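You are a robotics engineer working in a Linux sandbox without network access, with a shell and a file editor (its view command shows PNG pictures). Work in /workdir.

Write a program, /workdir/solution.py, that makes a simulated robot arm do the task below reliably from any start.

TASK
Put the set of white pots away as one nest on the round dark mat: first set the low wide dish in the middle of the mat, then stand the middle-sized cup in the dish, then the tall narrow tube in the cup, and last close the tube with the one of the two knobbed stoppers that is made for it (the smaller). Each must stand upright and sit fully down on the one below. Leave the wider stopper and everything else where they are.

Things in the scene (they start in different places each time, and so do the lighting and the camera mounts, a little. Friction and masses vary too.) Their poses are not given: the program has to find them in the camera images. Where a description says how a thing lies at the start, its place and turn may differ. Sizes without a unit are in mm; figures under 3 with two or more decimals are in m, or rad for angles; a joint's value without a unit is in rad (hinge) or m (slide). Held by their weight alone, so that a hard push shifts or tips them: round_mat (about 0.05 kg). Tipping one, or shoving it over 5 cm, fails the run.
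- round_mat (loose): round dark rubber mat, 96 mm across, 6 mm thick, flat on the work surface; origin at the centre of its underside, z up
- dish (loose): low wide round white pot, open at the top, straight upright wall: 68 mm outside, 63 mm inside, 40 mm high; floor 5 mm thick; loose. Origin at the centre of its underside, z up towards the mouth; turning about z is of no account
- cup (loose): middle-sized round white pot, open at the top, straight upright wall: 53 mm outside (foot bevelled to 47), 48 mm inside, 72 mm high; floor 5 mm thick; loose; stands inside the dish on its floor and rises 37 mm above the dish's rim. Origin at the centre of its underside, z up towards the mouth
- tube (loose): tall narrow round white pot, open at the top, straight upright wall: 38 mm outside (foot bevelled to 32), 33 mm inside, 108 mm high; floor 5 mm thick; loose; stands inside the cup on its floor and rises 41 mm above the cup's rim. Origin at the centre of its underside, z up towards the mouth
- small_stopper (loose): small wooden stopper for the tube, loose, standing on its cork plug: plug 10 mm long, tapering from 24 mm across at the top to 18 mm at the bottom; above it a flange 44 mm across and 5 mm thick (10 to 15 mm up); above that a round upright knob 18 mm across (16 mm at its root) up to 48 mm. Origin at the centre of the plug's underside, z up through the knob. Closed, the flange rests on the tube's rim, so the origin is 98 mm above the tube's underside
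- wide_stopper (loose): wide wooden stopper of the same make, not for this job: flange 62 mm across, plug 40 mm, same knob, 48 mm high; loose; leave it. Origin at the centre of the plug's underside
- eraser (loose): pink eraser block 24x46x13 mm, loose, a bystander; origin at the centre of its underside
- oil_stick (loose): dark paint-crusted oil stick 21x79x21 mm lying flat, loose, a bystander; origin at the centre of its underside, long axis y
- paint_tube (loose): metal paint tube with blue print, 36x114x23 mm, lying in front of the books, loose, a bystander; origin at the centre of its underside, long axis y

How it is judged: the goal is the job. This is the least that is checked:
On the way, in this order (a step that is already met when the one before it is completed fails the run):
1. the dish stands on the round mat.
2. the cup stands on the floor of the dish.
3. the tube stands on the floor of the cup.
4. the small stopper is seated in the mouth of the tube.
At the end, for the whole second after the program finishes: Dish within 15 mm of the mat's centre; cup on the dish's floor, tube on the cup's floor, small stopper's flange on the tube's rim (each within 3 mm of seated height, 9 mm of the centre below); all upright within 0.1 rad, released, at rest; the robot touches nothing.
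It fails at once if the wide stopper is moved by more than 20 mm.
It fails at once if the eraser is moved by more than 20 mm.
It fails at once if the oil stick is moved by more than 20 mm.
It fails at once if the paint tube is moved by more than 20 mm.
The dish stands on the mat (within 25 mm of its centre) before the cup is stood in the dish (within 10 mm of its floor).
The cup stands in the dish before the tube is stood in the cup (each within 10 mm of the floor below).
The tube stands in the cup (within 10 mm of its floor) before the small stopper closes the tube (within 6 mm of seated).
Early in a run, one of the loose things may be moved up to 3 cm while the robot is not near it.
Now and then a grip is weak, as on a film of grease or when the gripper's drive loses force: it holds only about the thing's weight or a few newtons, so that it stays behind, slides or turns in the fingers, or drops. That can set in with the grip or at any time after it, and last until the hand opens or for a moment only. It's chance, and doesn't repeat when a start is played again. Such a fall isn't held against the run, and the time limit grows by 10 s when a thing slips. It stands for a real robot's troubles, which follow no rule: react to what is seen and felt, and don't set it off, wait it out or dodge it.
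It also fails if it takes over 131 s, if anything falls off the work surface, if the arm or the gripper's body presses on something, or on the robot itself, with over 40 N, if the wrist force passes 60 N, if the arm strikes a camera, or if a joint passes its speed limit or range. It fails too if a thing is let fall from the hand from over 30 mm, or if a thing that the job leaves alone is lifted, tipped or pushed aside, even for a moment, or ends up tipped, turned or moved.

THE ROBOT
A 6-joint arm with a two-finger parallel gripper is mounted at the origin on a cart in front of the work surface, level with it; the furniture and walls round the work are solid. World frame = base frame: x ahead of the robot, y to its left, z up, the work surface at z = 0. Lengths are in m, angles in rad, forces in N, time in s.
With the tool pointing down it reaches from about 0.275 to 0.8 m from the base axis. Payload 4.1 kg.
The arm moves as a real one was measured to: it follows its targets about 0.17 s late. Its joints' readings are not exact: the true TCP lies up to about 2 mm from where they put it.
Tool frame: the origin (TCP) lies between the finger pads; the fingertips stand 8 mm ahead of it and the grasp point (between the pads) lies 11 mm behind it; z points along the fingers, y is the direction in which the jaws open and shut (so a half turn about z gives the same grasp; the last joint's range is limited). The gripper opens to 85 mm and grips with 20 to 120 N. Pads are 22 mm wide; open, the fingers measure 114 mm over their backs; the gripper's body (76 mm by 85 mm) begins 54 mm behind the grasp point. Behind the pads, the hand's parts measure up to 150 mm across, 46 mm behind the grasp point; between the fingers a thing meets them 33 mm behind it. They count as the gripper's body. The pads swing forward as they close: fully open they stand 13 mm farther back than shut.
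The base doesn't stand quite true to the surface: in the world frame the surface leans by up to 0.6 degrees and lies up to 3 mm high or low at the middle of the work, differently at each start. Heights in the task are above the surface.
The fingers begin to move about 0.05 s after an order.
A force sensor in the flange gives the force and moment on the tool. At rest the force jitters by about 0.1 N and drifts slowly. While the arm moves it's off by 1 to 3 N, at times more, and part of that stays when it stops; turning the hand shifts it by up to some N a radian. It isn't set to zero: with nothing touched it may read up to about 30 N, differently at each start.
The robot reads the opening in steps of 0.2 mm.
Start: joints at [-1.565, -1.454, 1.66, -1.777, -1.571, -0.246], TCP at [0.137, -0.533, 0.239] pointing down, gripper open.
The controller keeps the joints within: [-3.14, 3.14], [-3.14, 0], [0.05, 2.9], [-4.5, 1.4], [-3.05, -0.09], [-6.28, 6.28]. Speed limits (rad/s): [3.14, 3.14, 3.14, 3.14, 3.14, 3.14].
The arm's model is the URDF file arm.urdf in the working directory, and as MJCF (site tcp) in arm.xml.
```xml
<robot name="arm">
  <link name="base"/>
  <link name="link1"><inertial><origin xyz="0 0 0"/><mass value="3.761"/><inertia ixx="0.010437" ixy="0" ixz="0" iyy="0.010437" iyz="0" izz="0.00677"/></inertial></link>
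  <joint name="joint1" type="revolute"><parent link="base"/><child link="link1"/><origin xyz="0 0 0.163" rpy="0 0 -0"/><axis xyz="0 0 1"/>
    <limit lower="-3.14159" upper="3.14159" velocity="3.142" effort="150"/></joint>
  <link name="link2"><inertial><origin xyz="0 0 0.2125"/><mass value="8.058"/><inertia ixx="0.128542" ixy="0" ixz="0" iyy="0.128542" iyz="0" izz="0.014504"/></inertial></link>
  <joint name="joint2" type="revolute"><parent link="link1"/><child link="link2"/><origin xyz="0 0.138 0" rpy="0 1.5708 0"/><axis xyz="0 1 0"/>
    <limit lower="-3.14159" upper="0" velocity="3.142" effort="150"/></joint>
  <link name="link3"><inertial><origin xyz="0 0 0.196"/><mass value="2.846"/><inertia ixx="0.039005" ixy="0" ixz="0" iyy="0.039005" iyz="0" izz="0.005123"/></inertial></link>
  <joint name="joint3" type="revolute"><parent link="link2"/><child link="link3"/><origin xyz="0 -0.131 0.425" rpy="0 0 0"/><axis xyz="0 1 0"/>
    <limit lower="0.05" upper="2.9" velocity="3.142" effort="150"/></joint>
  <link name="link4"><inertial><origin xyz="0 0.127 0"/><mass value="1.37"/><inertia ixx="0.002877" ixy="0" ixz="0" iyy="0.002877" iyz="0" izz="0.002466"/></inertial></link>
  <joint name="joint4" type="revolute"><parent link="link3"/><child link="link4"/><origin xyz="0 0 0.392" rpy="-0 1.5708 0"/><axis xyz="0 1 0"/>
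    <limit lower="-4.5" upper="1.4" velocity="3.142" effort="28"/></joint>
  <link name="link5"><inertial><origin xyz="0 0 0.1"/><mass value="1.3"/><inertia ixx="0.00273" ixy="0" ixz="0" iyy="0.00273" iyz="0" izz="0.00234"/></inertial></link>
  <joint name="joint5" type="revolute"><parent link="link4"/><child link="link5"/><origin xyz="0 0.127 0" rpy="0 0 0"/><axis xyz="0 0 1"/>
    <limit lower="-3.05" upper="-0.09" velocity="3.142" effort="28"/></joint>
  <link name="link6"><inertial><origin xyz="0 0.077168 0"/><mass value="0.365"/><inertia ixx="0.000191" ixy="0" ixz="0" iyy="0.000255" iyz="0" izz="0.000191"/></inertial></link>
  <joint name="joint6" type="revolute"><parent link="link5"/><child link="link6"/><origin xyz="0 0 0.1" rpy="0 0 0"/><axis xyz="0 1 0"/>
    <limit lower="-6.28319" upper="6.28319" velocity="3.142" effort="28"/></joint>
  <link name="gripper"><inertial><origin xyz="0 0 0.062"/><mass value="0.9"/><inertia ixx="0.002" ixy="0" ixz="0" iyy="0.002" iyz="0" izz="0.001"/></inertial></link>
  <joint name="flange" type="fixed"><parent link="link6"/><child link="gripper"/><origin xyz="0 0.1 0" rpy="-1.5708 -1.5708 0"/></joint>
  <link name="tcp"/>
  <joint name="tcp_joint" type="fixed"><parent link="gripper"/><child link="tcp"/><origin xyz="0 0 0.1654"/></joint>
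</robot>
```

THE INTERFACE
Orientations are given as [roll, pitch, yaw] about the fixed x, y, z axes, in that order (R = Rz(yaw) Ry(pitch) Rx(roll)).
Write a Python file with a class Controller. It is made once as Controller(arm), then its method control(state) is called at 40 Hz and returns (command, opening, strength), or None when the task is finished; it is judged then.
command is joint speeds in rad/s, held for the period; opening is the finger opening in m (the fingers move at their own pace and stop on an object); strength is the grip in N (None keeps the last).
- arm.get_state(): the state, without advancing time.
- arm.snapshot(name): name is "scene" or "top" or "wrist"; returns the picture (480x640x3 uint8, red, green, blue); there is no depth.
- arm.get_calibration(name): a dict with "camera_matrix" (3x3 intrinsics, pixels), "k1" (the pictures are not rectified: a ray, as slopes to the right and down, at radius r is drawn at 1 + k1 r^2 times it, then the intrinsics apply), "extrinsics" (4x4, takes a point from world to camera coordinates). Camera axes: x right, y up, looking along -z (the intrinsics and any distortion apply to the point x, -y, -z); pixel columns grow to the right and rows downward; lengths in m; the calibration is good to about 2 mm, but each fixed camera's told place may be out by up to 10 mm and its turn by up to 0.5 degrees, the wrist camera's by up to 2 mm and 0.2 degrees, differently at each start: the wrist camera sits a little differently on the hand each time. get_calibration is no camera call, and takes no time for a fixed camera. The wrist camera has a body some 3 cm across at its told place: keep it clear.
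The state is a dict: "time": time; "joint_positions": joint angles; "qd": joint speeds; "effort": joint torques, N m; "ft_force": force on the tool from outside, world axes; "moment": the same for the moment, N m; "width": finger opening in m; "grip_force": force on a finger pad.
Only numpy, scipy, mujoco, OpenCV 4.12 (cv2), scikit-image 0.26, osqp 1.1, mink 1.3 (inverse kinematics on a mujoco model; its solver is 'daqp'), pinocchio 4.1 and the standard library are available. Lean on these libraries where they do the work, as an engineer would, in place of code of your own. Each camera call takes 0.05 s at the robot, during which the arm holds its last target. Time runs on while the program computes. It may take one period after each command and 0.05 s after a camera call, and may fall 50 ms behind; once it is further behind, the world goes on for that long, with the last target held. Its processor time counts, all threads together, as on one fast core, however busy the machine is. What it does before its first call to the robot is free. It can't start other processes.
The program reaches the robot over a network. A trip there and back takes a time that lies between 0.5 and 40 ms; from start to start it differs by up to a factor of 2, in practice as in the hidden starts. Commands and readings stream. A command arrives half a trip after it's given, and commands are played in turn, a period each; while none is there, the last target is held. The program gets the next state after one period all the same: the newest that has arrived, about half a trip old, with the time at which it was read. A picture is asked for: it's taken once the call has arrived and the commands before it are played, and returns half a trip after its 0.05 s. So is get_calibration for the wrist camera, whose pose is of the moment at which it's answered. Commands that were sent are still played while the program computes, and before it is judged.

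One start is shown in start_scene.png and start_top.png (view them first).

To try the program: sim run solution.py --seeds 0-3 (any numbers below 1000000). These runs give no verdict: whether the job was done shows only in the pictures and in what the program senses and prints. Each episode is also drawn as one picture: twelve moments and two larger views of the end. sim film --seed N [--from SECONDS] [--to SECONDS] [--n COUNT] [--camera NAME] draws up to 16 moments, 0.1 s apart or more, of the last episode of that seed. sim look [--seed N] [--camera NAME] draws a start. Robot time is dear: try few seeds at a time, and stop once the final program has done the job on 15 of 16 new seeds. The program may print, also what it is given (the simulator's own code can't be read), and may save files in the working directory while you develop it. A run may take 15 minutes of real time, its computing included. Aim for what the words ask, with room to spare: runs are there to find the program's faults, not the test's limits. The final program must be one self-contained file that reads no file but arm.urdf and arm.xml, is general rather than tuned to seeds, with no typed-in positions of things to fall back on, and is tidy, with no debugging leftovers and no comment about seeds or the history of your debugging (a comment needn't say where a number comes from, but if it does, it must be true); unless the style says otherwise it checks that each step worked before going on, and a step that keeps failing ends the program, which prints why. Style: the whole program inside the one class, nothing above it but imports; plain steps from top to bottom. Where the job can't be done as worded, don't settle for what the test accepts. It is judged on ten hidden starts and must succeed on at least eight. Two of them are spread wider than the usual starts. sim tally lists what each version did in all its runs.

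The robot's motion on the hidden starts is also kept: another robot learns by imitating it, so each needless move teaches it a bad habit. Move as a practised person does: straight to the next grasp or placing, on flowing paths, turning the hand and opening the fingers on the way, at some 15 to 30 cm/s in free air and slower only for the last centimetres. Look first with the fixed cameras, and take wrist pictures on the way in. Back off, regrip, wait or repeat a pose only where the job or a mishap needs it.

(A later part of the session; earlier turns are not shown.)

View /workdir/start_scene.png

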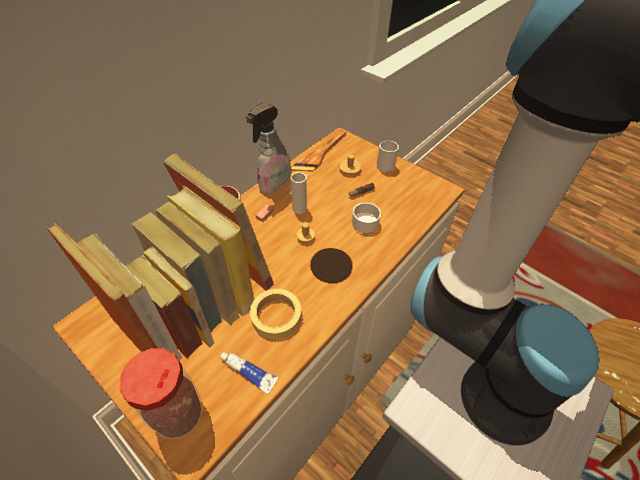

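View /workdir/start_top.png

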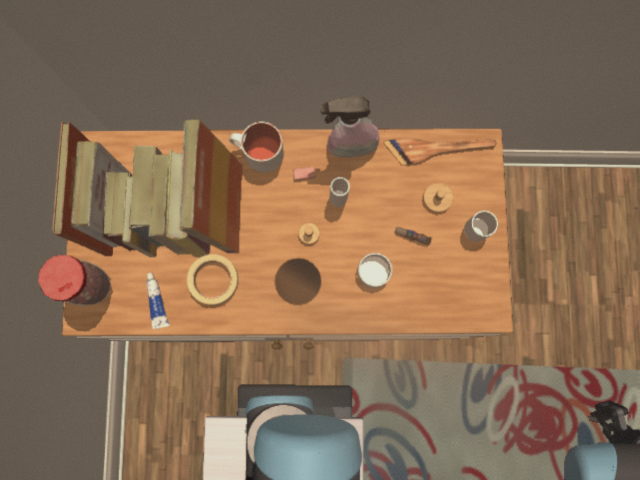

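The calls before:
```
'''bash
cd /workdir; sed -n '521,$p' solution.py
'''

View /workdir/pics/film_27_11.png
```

```text
        return max(np.hypot(*change[:2]), 0.16 * abs(change[3]), 0.3 * abs(change[4]))

    def plan(self, goal, entry):
        """Queues an arch to the goal: rise, crossing and descent overlap as far as is clear.

        Returns the periods at which the crossing starts and ends.
        """
        self.queue = self.queue[:0]
        start, body = self.pose, self.body()
        across = (goal - start) * (1, 1, 0, 1, 1)
        over = self.profile(self.span(across), 0.245)
        progress = np.cumsum(over)
        gone, left = progress * self.span(across), (1 - progress) * self.span(across)
        room = self.room(np.array([start, goal]), body)
        margin = np.minimum(room[0] + 0.5 * gone, room[1] + 0.5 * left)
        floor = self.floor(start + np.outer(progress, across), body, margin) + 0.01
        floor[left < 0.04] = np.maximum(floor[left < 0.04], goal[2] + entry + 0.02)
        clear = min(self.floor(start[None], body, 0.016)[0] + 0.005, start[2] + 0.045)
        floor[gone < 0.02] = np.maximum(floor[gone < 0.02], clear)
        if gone[-1] < 0.006:
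            floor[:] = min(start[2], goal[2])
        top = max(goal[2], floor.max() + min(0.02, 0.2 * gone[-1]), start[2])
        floor[gone < 0.0005] = 0.0
        up = self.profile(top - start[2], 0.19)
        down = self.profile(top - goal[2], 0.15 if self.held else 0.17)

        def done(shares, delay):
            return np.interp(np.arange(len(over)) + delay, np.arange(len(shares)), np.cumsum(shares), left=0)

        departure = 0
        while np.any(start[2] + (top - start[2]) * done(up, departure) < floor - 1e-4):
            departure += 1
        height = start[2] + (top - start[2]) * done(up, departure)
        descent = max(0, len(up) - len(down))
        while np.any(height - (top - goal[2]) * done(down, departure - descent) < floor - 1e-4):
            descent += 1
        self.add_stroke((0, 0, top - start[2], 0, 0), up)
        self.add_stroke(across, over, departure)
        self.add_stroke((0, 0, goal[2] - top, 0, 0), down, descent)
        return departure, departure + len(over)

    def steer(self, goal, entry):
        """Bends the queued path to a corrected goal; returns the periods until the hand is over it.

        If the correction would not be done before the entry, the descent is put off.
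        """
        change = goal - self.queue_end()
        shares = self.profile(max(self.span(change), abs(change[2])), 0.2)
        periods_left = np.sum(self.pose[2] + np.cumsum(self.queue[:, 2]) > goal[2] + entry)
        if self.span(change) * shares[periods_left:].sum() < 0.0015 and self.span(change) < 0.025:
            self.add_stroke(change, shares)
            return len(shares) - 3
        return self.plan(goal, entry - 0.01)[1]

    # ------------------------------------------------------------------ geometry

    def tool(self, joints=None):
        self.scratch.update(self.state["joint_positions"] if joints is None else joints)
        return self.scratch.get_transform_frame_to_world("tcp", "site").as_matrix()

    def step_towards(self, configuration, pose, seconds):
        turn = mink.SO3.from_matrix(self.rotation(pose))
        self.task.set_target(mink.SE3.from_rotation_and_translation(turn, pose[:3]))
        speeds = mink.solve_ik(configuration, [self.task], seconds, "daqp", 1e-8, limits=self.limits)
        configuration.integrate_inplace(speeds, seconds)
        return speeds

    @staticmethod
    def rotation(pose):
        angles = np.stack([np.full_like(pose[..., 3], np.pi), pose[..., 4], pose[..., 3]], -1)
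        return Rotation.from_euler("xyz", angles).as_matrix()

    @staticmethod
    def nearest_yaw(yaw, present):
        """The same direction as the yaw, as little turn from the present as the last joint allows."""
        present = np.clip(present, -1.4, 1.4)
        return present + (yaw - present + np.pi) % (2 * np.pi) - np.pi

    def holding_at(self, underside, yaw, pitch):
        """The pose that brings the held thing's underside to the given point."""
        pose = np.r_[underside, yaw, pitch]
        pose[:3] -= self.rotation(pose) @ self.hang
        return pose

    def on_surface_at(self, place):
        """The point of the surface under a place, going by the things seen standing near it."""
        known = np.array([(*place[:2], 0.0), *self.stood.values()])
        weights = np.r_[1.0, 1 / (0.01 + np.sum((known[1:, :2] - place[:2]) ** 2, 1))]
        return np.r_[place[:2], np.average(known[:, 2], weights=weights)]

    @staticmethod
    def axis(lie):
        heading, tilt = lie[..., 3], lie[..., 4]
        return np.stack([np.sin(tilt) * np.cos(heading), np.sin(tilt) * np.sin(heading), np.cos(tilt)], -1)

    def resting(self, name, x, y, heading, tilt):
        """The lie (or lies) in which the thing, so tilted, touches the surface."""
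        radii, heights = np.reshape(self.SECTIONS[name], (-1, 2)).T
        drop = np.multiply.outer(abs(np.sin(tilt)), radii) + np.multiply.outer(np.cos(tilt), self.HEIGHT[name] / 2 - heights)
        return np.stack([x, y, self.on_surface_at(np.r_[np.mean(x), np.mean(y)])[2] + drop.max(-1), heading, tilt], -1)

    @staticmethod
    def transform(frame, points):
        return points @ frame[:3, :3].T + frame[:3, 3]

    @staticmethod
    def grid(low, high, step, z):
        x, y = np.meshgrid(np.arange(low[0], high[0], step), np.arange(low[1], high[1], step), indexing="ij")
        return np.dstack([x, y, np.full_like(x, z)])

    @staticmethod
    def circle(count):
        angle = np.linspace(0, 2 * np.pi, count, endpoint=False)
        return np.c_[np.cos(angle), np.sin(angle), np.zeros(count)]

    def hull(self, name):
        """Points that enclose an upright thing, from its underside."""
        ring = self.circle(20)
        if name in self.POTS or name == "mat":
            levels = (self.RADIUS[name], 0.0), (self.RADIUS[name], self.HEIGHT[name])
        else:
            levels = (0.009, 0.0), (self.RADIUS[name], 0.01), (self.RADIUS[name], 0.015), (0.009, 0.048)
        return np.vstack([radius * ring + (0, 0, z) for radius, z in levels])

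    def fallen_hull(self, name, lie):
        """Points that enclose a fallen thing with a little to spare."""
        return lie[:3] - 1.2 * (self.hull(name) - (0, 0, self.HEIGHT[name] / 2)) @ self.rotation(lie).T

    def underside(self, name, lie):
        return lie[:3] - self.axis(lie) * self.HEIGHT[name] / 2

    def hand_parts(self, opening):
        """The hand as boxes of points in the tool frame; the first four are the fingers."""
        half, tip = opening / 2, 0.008 - 0.013 * (max(opening, 0.0) / 0.085) ** 2.4
        boxes = [((-0.011, half, tip - 0.038), (0.011, half + 0.0145, tip)),
                 ((-0.011, -half - 0.0145, tip - 0.038), (0.011, -half, tip)),
                 ((-0.02, half + 0.005, -0.08), (0.02, half + 0.033, tip - 0.038)),
                 ((-0.02, -half - 0.033, -0.08), (0.02, -half - 0.005, tip - 0.038)),
                 ((-0.02, -0.075, -0.115), (0.02, 0.075, tip - 0.065)),  # knuckles
                 ((-0.038, -0.043, -0.145), (0.038, 0.043, -0.065)),  # body
                 ((0.04, -0.018, -0.155), (0.1, 0.024, -0.115))]  # camera
        wrist = [radius * self.circle(20) + (0, 0, z)
                 for radius, z in ((0.04, -0.17), (0.04, -0.2), (0.05, -0.23), (0.05, -0.27), (0.05, -0.31))]
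        return [np.mgrid[tuple(slice(a, b, 1j * np.ceil((b - a) / step + 1))
                               for a, b, step in zip(low, high, (0.013, 0.013, 0.04)))].reshape(3, -1).T
                for low, high in boxes] + wrist

    def body(self):
        """Points of the hand, with room to let go, and of what it holds, in the tool frame."""
        if not self.held:
            return np.vstack(self.hand_parts(self.opening))
        load = self.hang + self.hull(self.held) @ self.rotation(np.r_[0, 0, 0, 0, self.lean])
        return np.vstack(self.hand_parts(self.GRIP_WIDTH[self.held] + self.LET_GO) + [load])

    def map_heights(self, but):
        """Maps the height of everything but the named things, widened by each of the margins."""
        clutter_top = self.on_surface_at(self.at[but[-1]])[2] + 0.023
        loose, fixed = np.where(self.clutter, clutter_top, -0.01).astype(np.float32), self.furniture
        for name, place in sorted(self.at.items(), key=lambda item: item[1][2] + self.HEIGHT[item[0]]):
            if name != self.held and name not in but:
                row, column = map(int, self.cell_of(place))
                cv2.circle(loose, (column, row), round(self.RADIUS[name] / self.CELL),
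                           place[2] + self.HEIGHT[name], cv2.FILLED)
        self.heights = np.empty((len(self.MARGINS), *loose.shape), np.float32)
        for layer, margin in enumerate(self.MARGINS):
            self.heights[layer] = np.maximum(loose, fixed)
            kernel = cv2.getStructuringElement(cv2.MORPH_RECT if layer % 2 else cv2.MORPH_CROSS, (3, 3))
            loose = cv2.dilate(loose, kernel)
            if margin < 0.018:  # only loose things need the wide margins: they may get moved
                fixed = cv2.dilate(fixed, kernel)

    def cell_of(self, points):
        """Rows and columns of the height map."""
        cells = np.rint((points[..., :2] - self.CORNER) / self.CELL).astype(int)
        cells = np.clip(cells, 0, np.array(self.furniture.shape) - 1)
        return cells[..., 0], cells[..., 1]

    def footprint(self, poses, body):
        """The cells under the body's points in each pose, and the points' heights over the TCP."""
        points = body @ self.rotation(poses).transpose(0, 2, 1)
        return *self.cell_of(points + poses[:, None, :3]), points[..., 2]

    def floor(self, poses, body, margins):
        """The lowest TCP height at which each pose keeps its margin."""
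        rows, columns, rise = self.footprint(poses, body)
        layers = np.clip(np.atleast_1d(margins) / self.CELL + 1e-6, 0, len(self.MARGINS) - 1).astype(int)
        return (np.maximum(self.heights[layers[:, None], rows, columns], 0.01) - rise).max(1)

    def crowding(self, poses, body):
        """For each margin up to 2 cm and each pose, how many of the body's points are within it."""
        rows, columns, rise = self.footprint(poses, body)
        return np.sum(self.heights[:6, rows, columns] + 0.004 > rise + poses[:, 2:3], 2)

    def room(self, poses, body):
        """The sideways clearance of each pose, up to 2 cm; negative if it collides."""
        return (np.sum(self.crowding(poses, body) == 0, 0) - 1) * self.CELL

    def best_turn(self, position):
        """The pose at the position that has the most room for the least turning and climbing.

        An empty hand points straight down, unless it must lean away from something tall.
        """
        end, body, under_way = self.queue_end(), self.body(), len(self.queue) > 0
        if under_way and self.room(np.r_[position, end[3:]][None], body)[0] > 0:
            return np.r_[position, end[3:]]
        swing = 0.0 if under_way else np.arctan2(position[1], position[0]) - np.arctan2(end[1], end[0])
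        turns = np.radians(np.arange(-180, 181, 12))
        best, best_cost = None, np.inf
        for pitch, extra in [(self.lean, 0.0)] if self.held else [(0.0, 0.0), (0.22, 2.8), (-0.22, 2.8)]:
            if best_cost <= extra:
                break
            poses = np.array([(*position, end[3] + swing + turn, pitch) for turn in turns])
            crowding = self.crowding(poses, body)
            cost = np.array([12, 5, 2.5, 1.5, 0.7, 0.3]) @ (crowding > 0) + 0.03 * crowding.sum(0)
            cost += extra * (not under_way) + abs(turns) + 4 * under_way * ((turns != 0) | (abs(pitch - end[4]) > 0.1)) + 100 * (abs(poses[:, 3]) > 4.5)
            shortlist = np.argsort(cost)[:8]
            ways = np.linspace(self.pose, poses[shortlist], 7)[1:-1].reshape(-1, 5)
            climb = self.floor(ways, body, 0.02).reshape(5, -1).max(0)
            cost = cost[shortlist] + 15 * np.maximum(climb - position[2] - 0.1, 0)
            if cost.min() < best_cost:
                best, best_cost = poses[shortlist[cost.argmin()]], cost.min()
        return best

    # ------------------------------------------------------------------ seeing

    def picture(self, camera):
        """A picture with its calibration and a mask of what the hand leaves in sight."""
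        before = self.arm.get_state()
        image = self.arm.snapshot(camera)
        after = self.arm.get_state()
        sight = np.ones(image.shape[:2], np.uint8)
        if camera != "wrist":
            return dict(self.arm.get_calibration(camera), image=image, sight=sight)
        track = CubicHermiteSpline(*([before[key], after[key]] for key in ("time", "joint_positions", "qd")))
        tool = self.tool(track(after["time"] - self.PICTURE_AGE))
        view = dict(self.wrist, extrinsics=self.mount @ np.linalg.inv(tool), image=image, sight=sight, tool=tool)
        for part in self.hand_parts(after["width"])[:4]:
            view = self.without(view, self.transform(tool, part))
        return view

    def without(self, view, points):
        """The view with the outline of the points taken out of sight."""
        if self.transform(view["extrinsics"], points)[:, 2].max() > -0.02:
            return view
        outline = cv2.convexHull(np.rint(self.project(view, points)).astype(np.int32))
        sight = cv2.fillConvexPoly(view["sight"].copy(), outline, 0)
        return dict(view, sight=cv2.polylines(sight, [outline], True, 0, 5))

    def past_held(self, view):
        if not self.held:
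            return view
        return self.without(view, self.transform(view["tool"], self.hang) + self.hull(self.held))

    def project(self, view, points):
        seen = self.transform(view["extrinsics"], points).astype(np.float32)
        right, down = seen[..., 0] / -seen[..., 2], seen[..., 1] / seen[..., 2]
        scale = 1 + view["k1"] * np.minimum(right ** 2 + down ** 2, 2)
        k = view["camera_matrix"]
        return np.stack([k[0, 0] * scale * right + k[0, 2], k[1, 1] * scale * down + k[1, 2]], -1).astype(np.float32)

    def sample(self, view, points):
        """Colours at a 2-D array of world points, and which of the points are in sight."""
        pixels = self.project(view, points)
        colours = cv2.remap(view["image"], pixels, None, cv2.INTER_LINEAR, borderMode=cv2.BORDER_REPLICATE)
        return colours.astype(np.float32), cv2.remap(view["sight"], pixels, None, cv2.INTER_NEAREST) > 0

    @staticmethod
    def edge_field(colours, noise):
        """Cosine and sine of twice the edge normal's angle, fading out for edges under the noise."""
        smooth = cv2.GaussianBlur(colours, (0, 0), 0.6)
        a, b = cv2.Scharr(smooth, -1, 0, 1, scale=1 / 32), cv2.Scharr(smooth, -1, 1, 0, scale=1 / 32)
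        aa, bb, ab = (cv2.transform(product, np.ones((1, 3)) / 3) for product in (a * a, b * b, a * b))
        total = aa + bb + noise ** 2
        return (aa - bb) / total, 2 * ab / total
< truncated lines 275-392 >
...te(self.past_held(view), top, self.at[top], reach, free_height=False)
            if quality > needed:
                if in_sight > 0.4:
                    shift = trust * (place - self.at[top])
                    self.at.update({name: self.at[name] + shift for name in movers})
                return

    def check_hold(self, view):
        """Measures how far the thing hangs below the fingers; False if it has turned in them."""
        expected = self.transform(view["tool"], self.hang)
        for slide in (0.0, 0.007, 0.014, 0.021, 0.028, -0.007):
            place, quality, _ = self.locate(view, self.held, expected - (0, 0, slide), 0.004)
            if quality > self.GOOD_FIT[self.held] and np.hypot(*(place - expected)[:2]) < 0.005:
                self.hang = self.transform(np.linalg.inv(view["tool"]), place)
                return True
        return False

    def locate(self, view, name, guess, reach, free_height=True):
        """Finds a standing thing by its circles in a wrist picture.

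        Returns its underside, the quality of the fit (0 to 1) and the share of it that is in sight.
        """
        stopper = "stopper" in name
        radius = self.RADIUS[name] * (0.975 if stopper else 0.99)  # the things are faceted
        step, size = 0.0011, radius + reach + 0.004
        points = self.grid(guess - size, guess + size, step, guess[2] + self.EDGE[name])
        score = self.ring_score(*self.sample(view, points), (radius - 0.00125 * (name in self.POTS)) / step, 1.0)
        circles = [(radius, self.EDGE[name], 96)]
        if stopper:
            circles.append((self.KNOB_RADIUS, self.HEIGHT[name], 40))
            knob_points = points + (0, 0, self.HEIGHT[name] - self.EDGE[name])
            score += 0.4 * self.ring_score(*self.sample(view, knob_points), self.KNOB_RADIUS / step, 1.0)
        points[..., 2] = guess[2]
        score[np.linalg.norm(points - guess, axis=2) > reach] = 0

        best, best_merit = (guess, 0.0, 0.0), 0.0
        for _ in range(4):
            if score.max() < 0.05 or best_merit > 0.75:
                break
            peak = points[np.unravel_index(score.argmax(), score.shape)]
            score[np.linalg.norm(points - peak, axis=2) < 0.004] = 0
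            place, quality, merit, in_sight = self.fit_circles(view, name, circles, peak, free_height)
            if merit > best_merit and in_sight > 0.15 and abs(place[2] - guess[2]) < 0.011:
                best, best_merit = (place, quality, in_sight), merit
        if name == "stopper" and not self.held and guess[2] > 0.05 and not self.capped(view, best[0]):
            return guess, 0.0, 0.0
        return best

    def capped(self, view, place):
        """Whether what looks like the flange is browner than the cup, and so not the tube's own rim."""
        flange = self.sample(view, (place + (0, 0, self.EDGE["stopper"]) + 0.015 * self.circle(48))[None])
        cup = self.sample(self.without(view, place + self.hull("stopper")),
                          (self.at["cup"] + (0, 0, self.EDGE["cup"]) + 0.024 * self.circle(48))[None])
        blueness = [(colours[sight, 2] + 1) / (colours[sight, 0] + 1) for colours, sight in (flange, cup)]
        return min(map(len, blueness)) > 15 and np.median(blueness[0]) < 0.87 * np.percentile(blueness[1], 25)

    def fit_circles(self, view, name, circles, place, free_height):
        """Refines a place on pairs of edges: both sides of a rim, or the top and bottom of a disc.

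        Also returns the shares of the points in sight that lie on an edge and that lie on both
        of a rim's edges, and the share of the points that are in sight.
        """
        pot = name in self.POTS
        eye = np.linalg.inv(view["extrinsics"])[:3, 3]
        outward = np.vstack([self.circle(count) for _, _, count in circles])
        model = np.vstack([radius * self.circle(count) + (0, 0, z) for radius, z, count in circles])
        thickness = (0.005 if name == "mat" else 0.003) * (model[:, 2] == self.EDGE[name])
        for band in (0.003, 0.0015):
            offsets, spacing = np.linspace(-band, band, 31, retstep=True)
            first = place + model
            slant = np.sum((first - eye) * outward, 1) / (eye[2] - first[:, 2])
            second = first - (0.0025 * outward if pot else np.outer(thickness * (slant < 0), (0, 0, 1)))
            slopes, in_sight = [], True
            for edge in (first, second):
                colours, sight = self.sample(view, edge[:, None] + offsets[:, None] * outward[:, None])
                slope = gaussian_filter1d(colours, 0.0003 / spacing, 1, order=1, mode="nearest")
                slopes.append(np.linalg.norm(slope, axis=2) * 0.001 / spacing)
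                in_sight = in_sight & sight[:, 15]
            response = (slopes[0] + 3) * (slopes[1] + 3)
            peak = np.arange(len(model)), response.argmax(1)
            found = offsets[peak[1]]
            valid = in_sight & (abs(found) < 0.9 * band) & (response[peak] > 30)
            # The apparent size gives the height, if enough of the thing shows.
            terms = np.c_[outward[:, :2], slant * (free_height and valid.mean() > 0.4)]
            weight = 1.0 * valid
            for scale in (0.002, 0.001, 0.0006, 0.0004, 0.0004):
                shift = np.linalg.lstsq(terms * weight[:, None], found * weight, rcond=None)[0]
                error = found - terms @ shift
                weight = valid / (1 + (error / scale) ** 2)
            place = place + np.clip(shift, -0.012, 0.012)
        on_edge = valid & (abs(error) < 0.0005)
        on_both = on_edge & (np.minimum(*slopes)[peak] > 2.5) if pot else on_edge
        count = max(in_sight.sum(), 1)
        return place, on_edge.sum() / count, on_both.sum() / count, in_sight.mean()

    def search(self, view, name):
        """The likeliest lie of a lost thing, among what has changed in the top picture."""
        shift = np.eye(4)
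        shift[:3, 3] = -self.top_camera_error()
        view = dict(view, extrinsics=view["extrinsics"] @ shift)
        wood = self.wood_colour(view)
        before = self.first_view["image"] / self.wood_colour(self.first_view)
        changed = abs(cv2.GaussianBlur(view["image"] / wood - before, (0, 0), 1.5)).max(2) > 0.06
        for other in self.RADIUS.keys() - {name, "mat"}:
            view = self.without(view, self.at[other] + self.hull(other))
        field = self.lie_field(view, name, 0.8, 1.5)
        if name in self.POTS:
            likely = changed * field[..., 3]
        else:  # bared wood has changed too, but has no edges
            edges = np.hypot(*self.edge_field(view["image"].astype(np.float32), 3.0)) > 0.5
            likely = changed * edges * cv2.erode(field[..., 3], np.ones((7, 7)))
        points = self.cells + (0, 0, 0.01)
        _, likely = self.sample(dict(view, sight=likely.astype(np.uint8)), points)
        density = self.disc_share(likely & self.on_surface(points, -0.02), 0.028 / self.CELL)
        if density.max() < 0.1:  # nothing new in the open: it is where it first stood, or in the nest
            first = self.surveyed[name] + self.top_camera_error()
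            _, gone = self.sample(dict(view, sight=changed.astype(np.uint8)), (first + 0.5 * self.hull(name))[None])
            near = self.at["mat"] if gone.mean() > 0.5 else first
            return self.resting(name, near[0], near[1], self.pose[3], 0.0)
        centre = points[np.unravel_index(density.argmax(), density.shape)]
        x, y, _ = self.grid(centre - 0.4 * self.HEIGHT[name], centre + 0.4 * self.HEIGHT[name], 0.002, 0).reshape(-1, 3).T
        lies = np.vstack([self.resting(name, x, y, np.full_like(x, heading), np.full_like(x, tilt))
                          for tilt in self.REST_TILTS[name] for heading in np.arange(0, 6.28 if tilt else 0.1, 0.262)])
        return lies[self.lie_scores(view, field, name, lies).argmax()]

    def fit_lie(self, view, name, rough):
        """The thing's lie near a rough one in a wrist picture, and its score."""
        medium = self.lie_field(view, name, 1.3, 0.9)
        fields = cv2.GaussianBlur(medium, (0, 0), 1.5) * np.float32((1.6, 1.6, 1, 1)), medium, self.lie_field(view, name, 0.8, 1.5)
        lie, score = self.climb(view, fields, name, rough, 0.0)
        middle = np.array([rough, lie]) * (1, 1, 0, 0, 0)
        around = np.vstack([share * self.HEIGHT[name] * self.circle(12) for share in (0.2, 0.45)])
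        prop = self.heights[4][self.footprint(middle, around)[:2]].max()
        if prop > 0:
            propped, propped_score = self.climb(view, fields, name, rough, min(prop + 0.005, 0.13))
            if propped_score > 1.2 * score:
                return propped, propped_score
        return lie, score

    def climb(self, view, fields, name, rough, prop):
        """Random search for the best lie: at rest on the surface, or leaning on things `prop` high."""
        random = np.random.default_rng(0)
        count = 15000 if name in self.POTS and not prop else 50000
        x, y = rough[:2, None] + random.normal(0, 0.015, (2, count))
        tilt = random.uniform(0, 2.2, count) if prop else random.choice(self.REST_TILTS[name], count)
        lies = self.resting(name, x, y, random.uniform(-np.pi, np.pi, count), tilt)
        lies[:, 2] += prop * random.random(count) ** 2
        scores = self.lie_scores(view, fields[0], name, lies)

        # Take the best distinct ones and refine them on ever sharper edges, dropping the worse half.
        best = []
        axes = self.axis(lies)
        for _ in range(32):
            i = scores.argmax()
            best.append(lies[i])
            scores[(axes @ axes[i] > 0.97) & (np.linalg.norm(lies[:, :3] - lies[i, :3], axis=1) < 0.008)] = -1
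        best = np.array(best)
        for field, spreads in zip(fields, ((0.003, 0.001), (0.0015, 0.0004), (0.0008, 0.00015))):
            for spread in np.geomspace(*spreads, 12):
                steps = random.normal(0, spread, (len(best), 60, 5)) * (1, 1, 1, 40, 40 * (prop > 0))
                sight_line = best[:, :3] - np.linalg.inv(view["extrinsics"])[:3, 3]
                steps[..., :3] += random.normal(0, 8 * spread, (len(best), 60, 1)) * sight_line[:, None]
                steps[:, 0] = 0
                lies = best[:, None] + steps
                lies[..., 4] = abs(lies[..., 4])
                lowest = self.resting(name, *np.moveaxis(lies[..., [0, 1, 3, 4]], 2, 0))[..., 2]
                scores = self.lie_scores(view, field, name, lies.reshape(-1, 5)).reshape(len(best), -1)
                scores[(lies[..., 2] < lowest - 0.003) | (lies[..., 2] > lowest + prop + 0.003)] = -1
                best = lies[np.arange(len(best)), scores.argmax(1)]
            best = best[np.argsort(-scores.max(1))[:len(best) // 2]]
            if name in ("cup", "tube"):  # only the bevel tells their ends apart, so try both ways
                best[-1] = best[0] * (1, 1, 1, 1, -1) + (0, 0, 0, np.pi, np.pi)
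        return best[0], scores.max()

    def lie_field(self, view, name, blur, noise):
        """Per pixel: the edge direction (two numbers), being in sight, and having the thing's colour."""
        image = cv2.GaussianBlur(view["image"].astype(np.float32), (0, 0), blur)
        red, green, blue = np.moveaxis((image + 1) / self.wood_colour(view), 2, 0)
        colour = (blue > 1.35 * red) & (blue > 0.5) if name in self.POTS else (green > 0.88 * red) & (blue < 1.6 * red)
        strength = np.sum(cv2.Scharr(image, -1, 0, 1) ** 2 + cv2.Scharr(image, -1, 1, 0) ** 2, 2) + 1
        crest = strength / cv2.dilate(strength, np.ones((2 * round(1.3 * blur + 0.6) + 1,) * 2))
        cos, sin = self.edge_field(image, noise)
        return (np.dstack([crest * cos, crest * sin, view["sight"], colour]) * view["sight"][..., None]).astype(np.float32)

    def lie_scores(self, view, field, name, lies):
        """How well the thing's visible edges and its colour match the picture, for each lie."""
        if len(lies) > 2000:
            return np.concatenate([self.lie_scores(view, field, name, part) for part in np.array_split(lies, 8)])

        # Edge points as: radius, height, angle from the side facing the camera,
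        # the way the end face looks (0 for the outline of a side) and length.
        edges, ends = [], {}
        for r0, z0, r1, z1 in self.SECTIONS[name]:
            count = int((z1 - z0) / 0.01) + 1
            edges += [(r0 + (r1 - r0) * t, z0 + (z1 - z0) * t, angle, 0, (z1 - z0) / count)
                      for t in (np.arange(count) + 0.5) / count for angle in (-1.5, 1.5) if r1 - r0 < 0.5 * (z1 - z0)]
            for r, z, face in ((r0, z0, -1), (r1, z1, 1)):
                if r >= ends.get(z, (0, 0))[0]:
                    ends[z] = r, face
        edges += [(r, z, angle, face, r * np.pi / 12) for z, (r, face) in ends.items()
                  for angle in (np.arange(24) + 0.5) * np.pi / 12]
        radius, height, angle, face, length = np.array(edges).T
        local = np.c_[radius * np.cos(angle), radius * np.sin(angle), height - self.HEIGHT[name] / 2]
        along = np.c_[-np.sin(angle) * abs(face), np.cos(angle) * abs(face), 1 - abs(face)]

        axis = self.axis(lies)
        to_eye = np.linalg.inv(view["extrinsics"])[:3, 3] - lies[:, :3]
        eye_height = np.sum(to_eye * axis, 1, keepdims=True)
        front = to_eye - eye_height * axis
        eye_radius = np.linalg.norm(front, axis=1, keepdims=True)
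        frames = np.stack([front / eye_radius, np.cross(axis, front / eye_radius), axis], 1)
        shows = (face * (eye_height - local[:, 2]) >= 0) | (local[:, 0] > 0)
        if name == "stopper":  # the flange hides what is behind it
            share = (0.0125 - height) / (eye_height - local[:, 2])
            behind = np.hypot(local[:, 0] + share * eye_radius, local[:, 1]) < self.RADIUS[name]
            shows &= ~((share > 0) & behind & (radius < 0.02))
        elif name != "dish":  # of a bevel's two edges, the upper one only shows as an outline
            bevel_shows = 0.8 * np.cos(angle) * eye_radius > 0.6 * (eye_height - local[:, 2]) + 0.8 * radius
            shows = np.where(height == 0, bevel_shows | (eye_height < local[:, 2]), shows)
            shows = np.where((face < 0) & (height > 0), bevel_shows != (local[:, 0] > 0), shows)

        def pixels(points):
            return self.project(view, lies[:, None, :3] + points @ frames)

        at = pixels(local)
        right, down = np.moveaxis(pixels(local + 0.001 * along) - at, 2, 0)
        cos, sin, sight, _ = np.moveaxis(cv2.remap(field, at, None, cv2.INTER_LINEAR), 2, 0)
        size = np.hypot(right, down) + 1e-6
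        match = (cos * (right ** 2 - down ** 2) - 2 * sin * right * down) / size ** 2
        weight = shows * length * size / size.max(1, keepdims=True) / length.sum()
        colour = cv2.remap(field, pixels(local[face == 0] * (0, 0.5, 0.9)), None, cv2.INTER_LINEAR)[..., 3].mean(1)
        return np.sum(weight * (match - 0.15 * sight), 1) * colour
```

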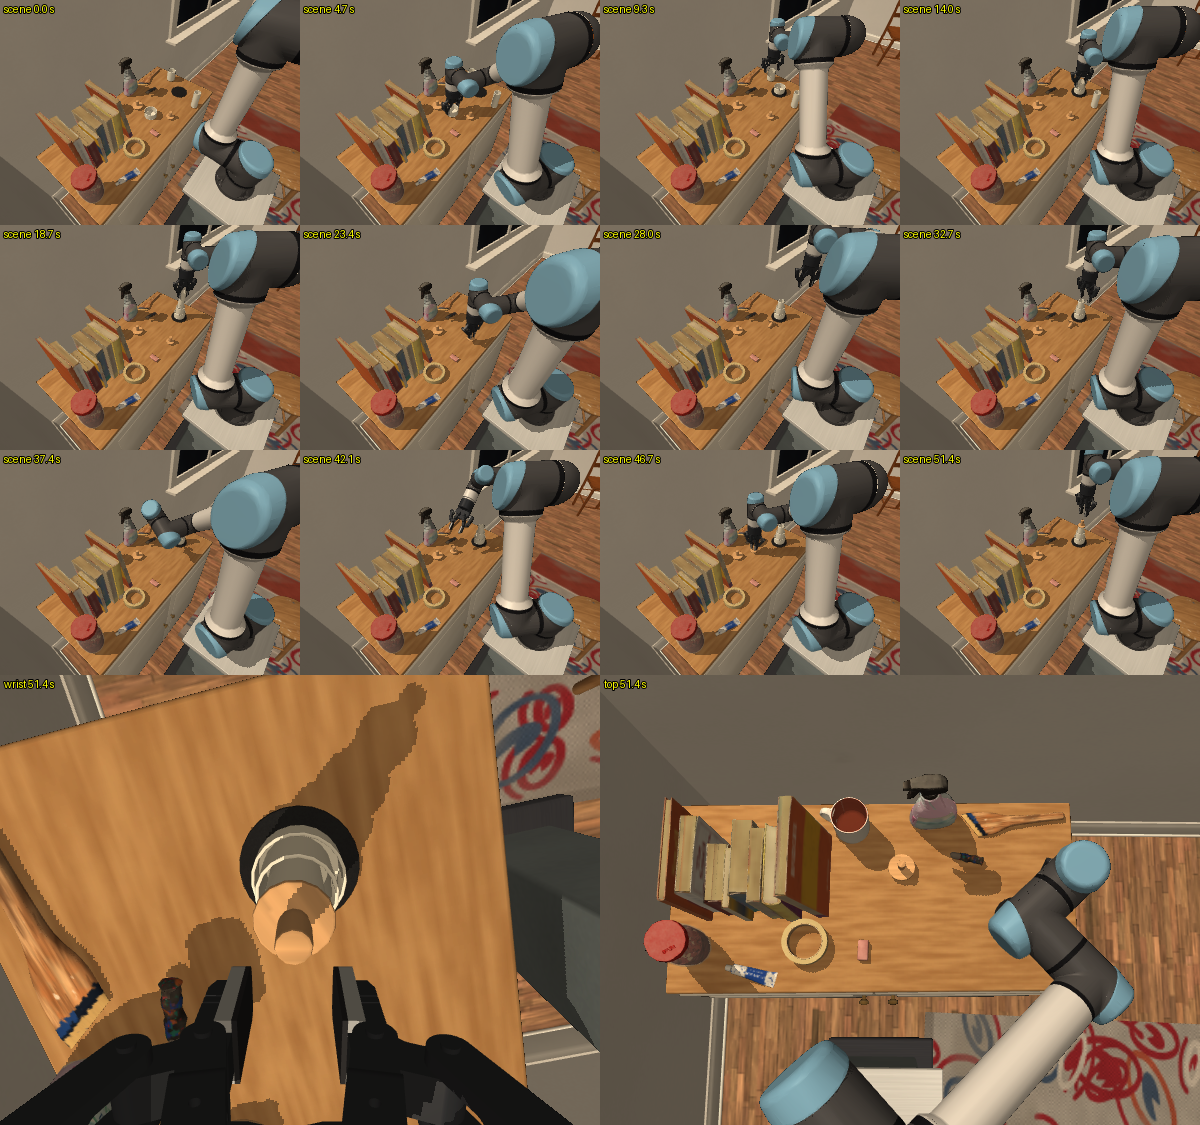

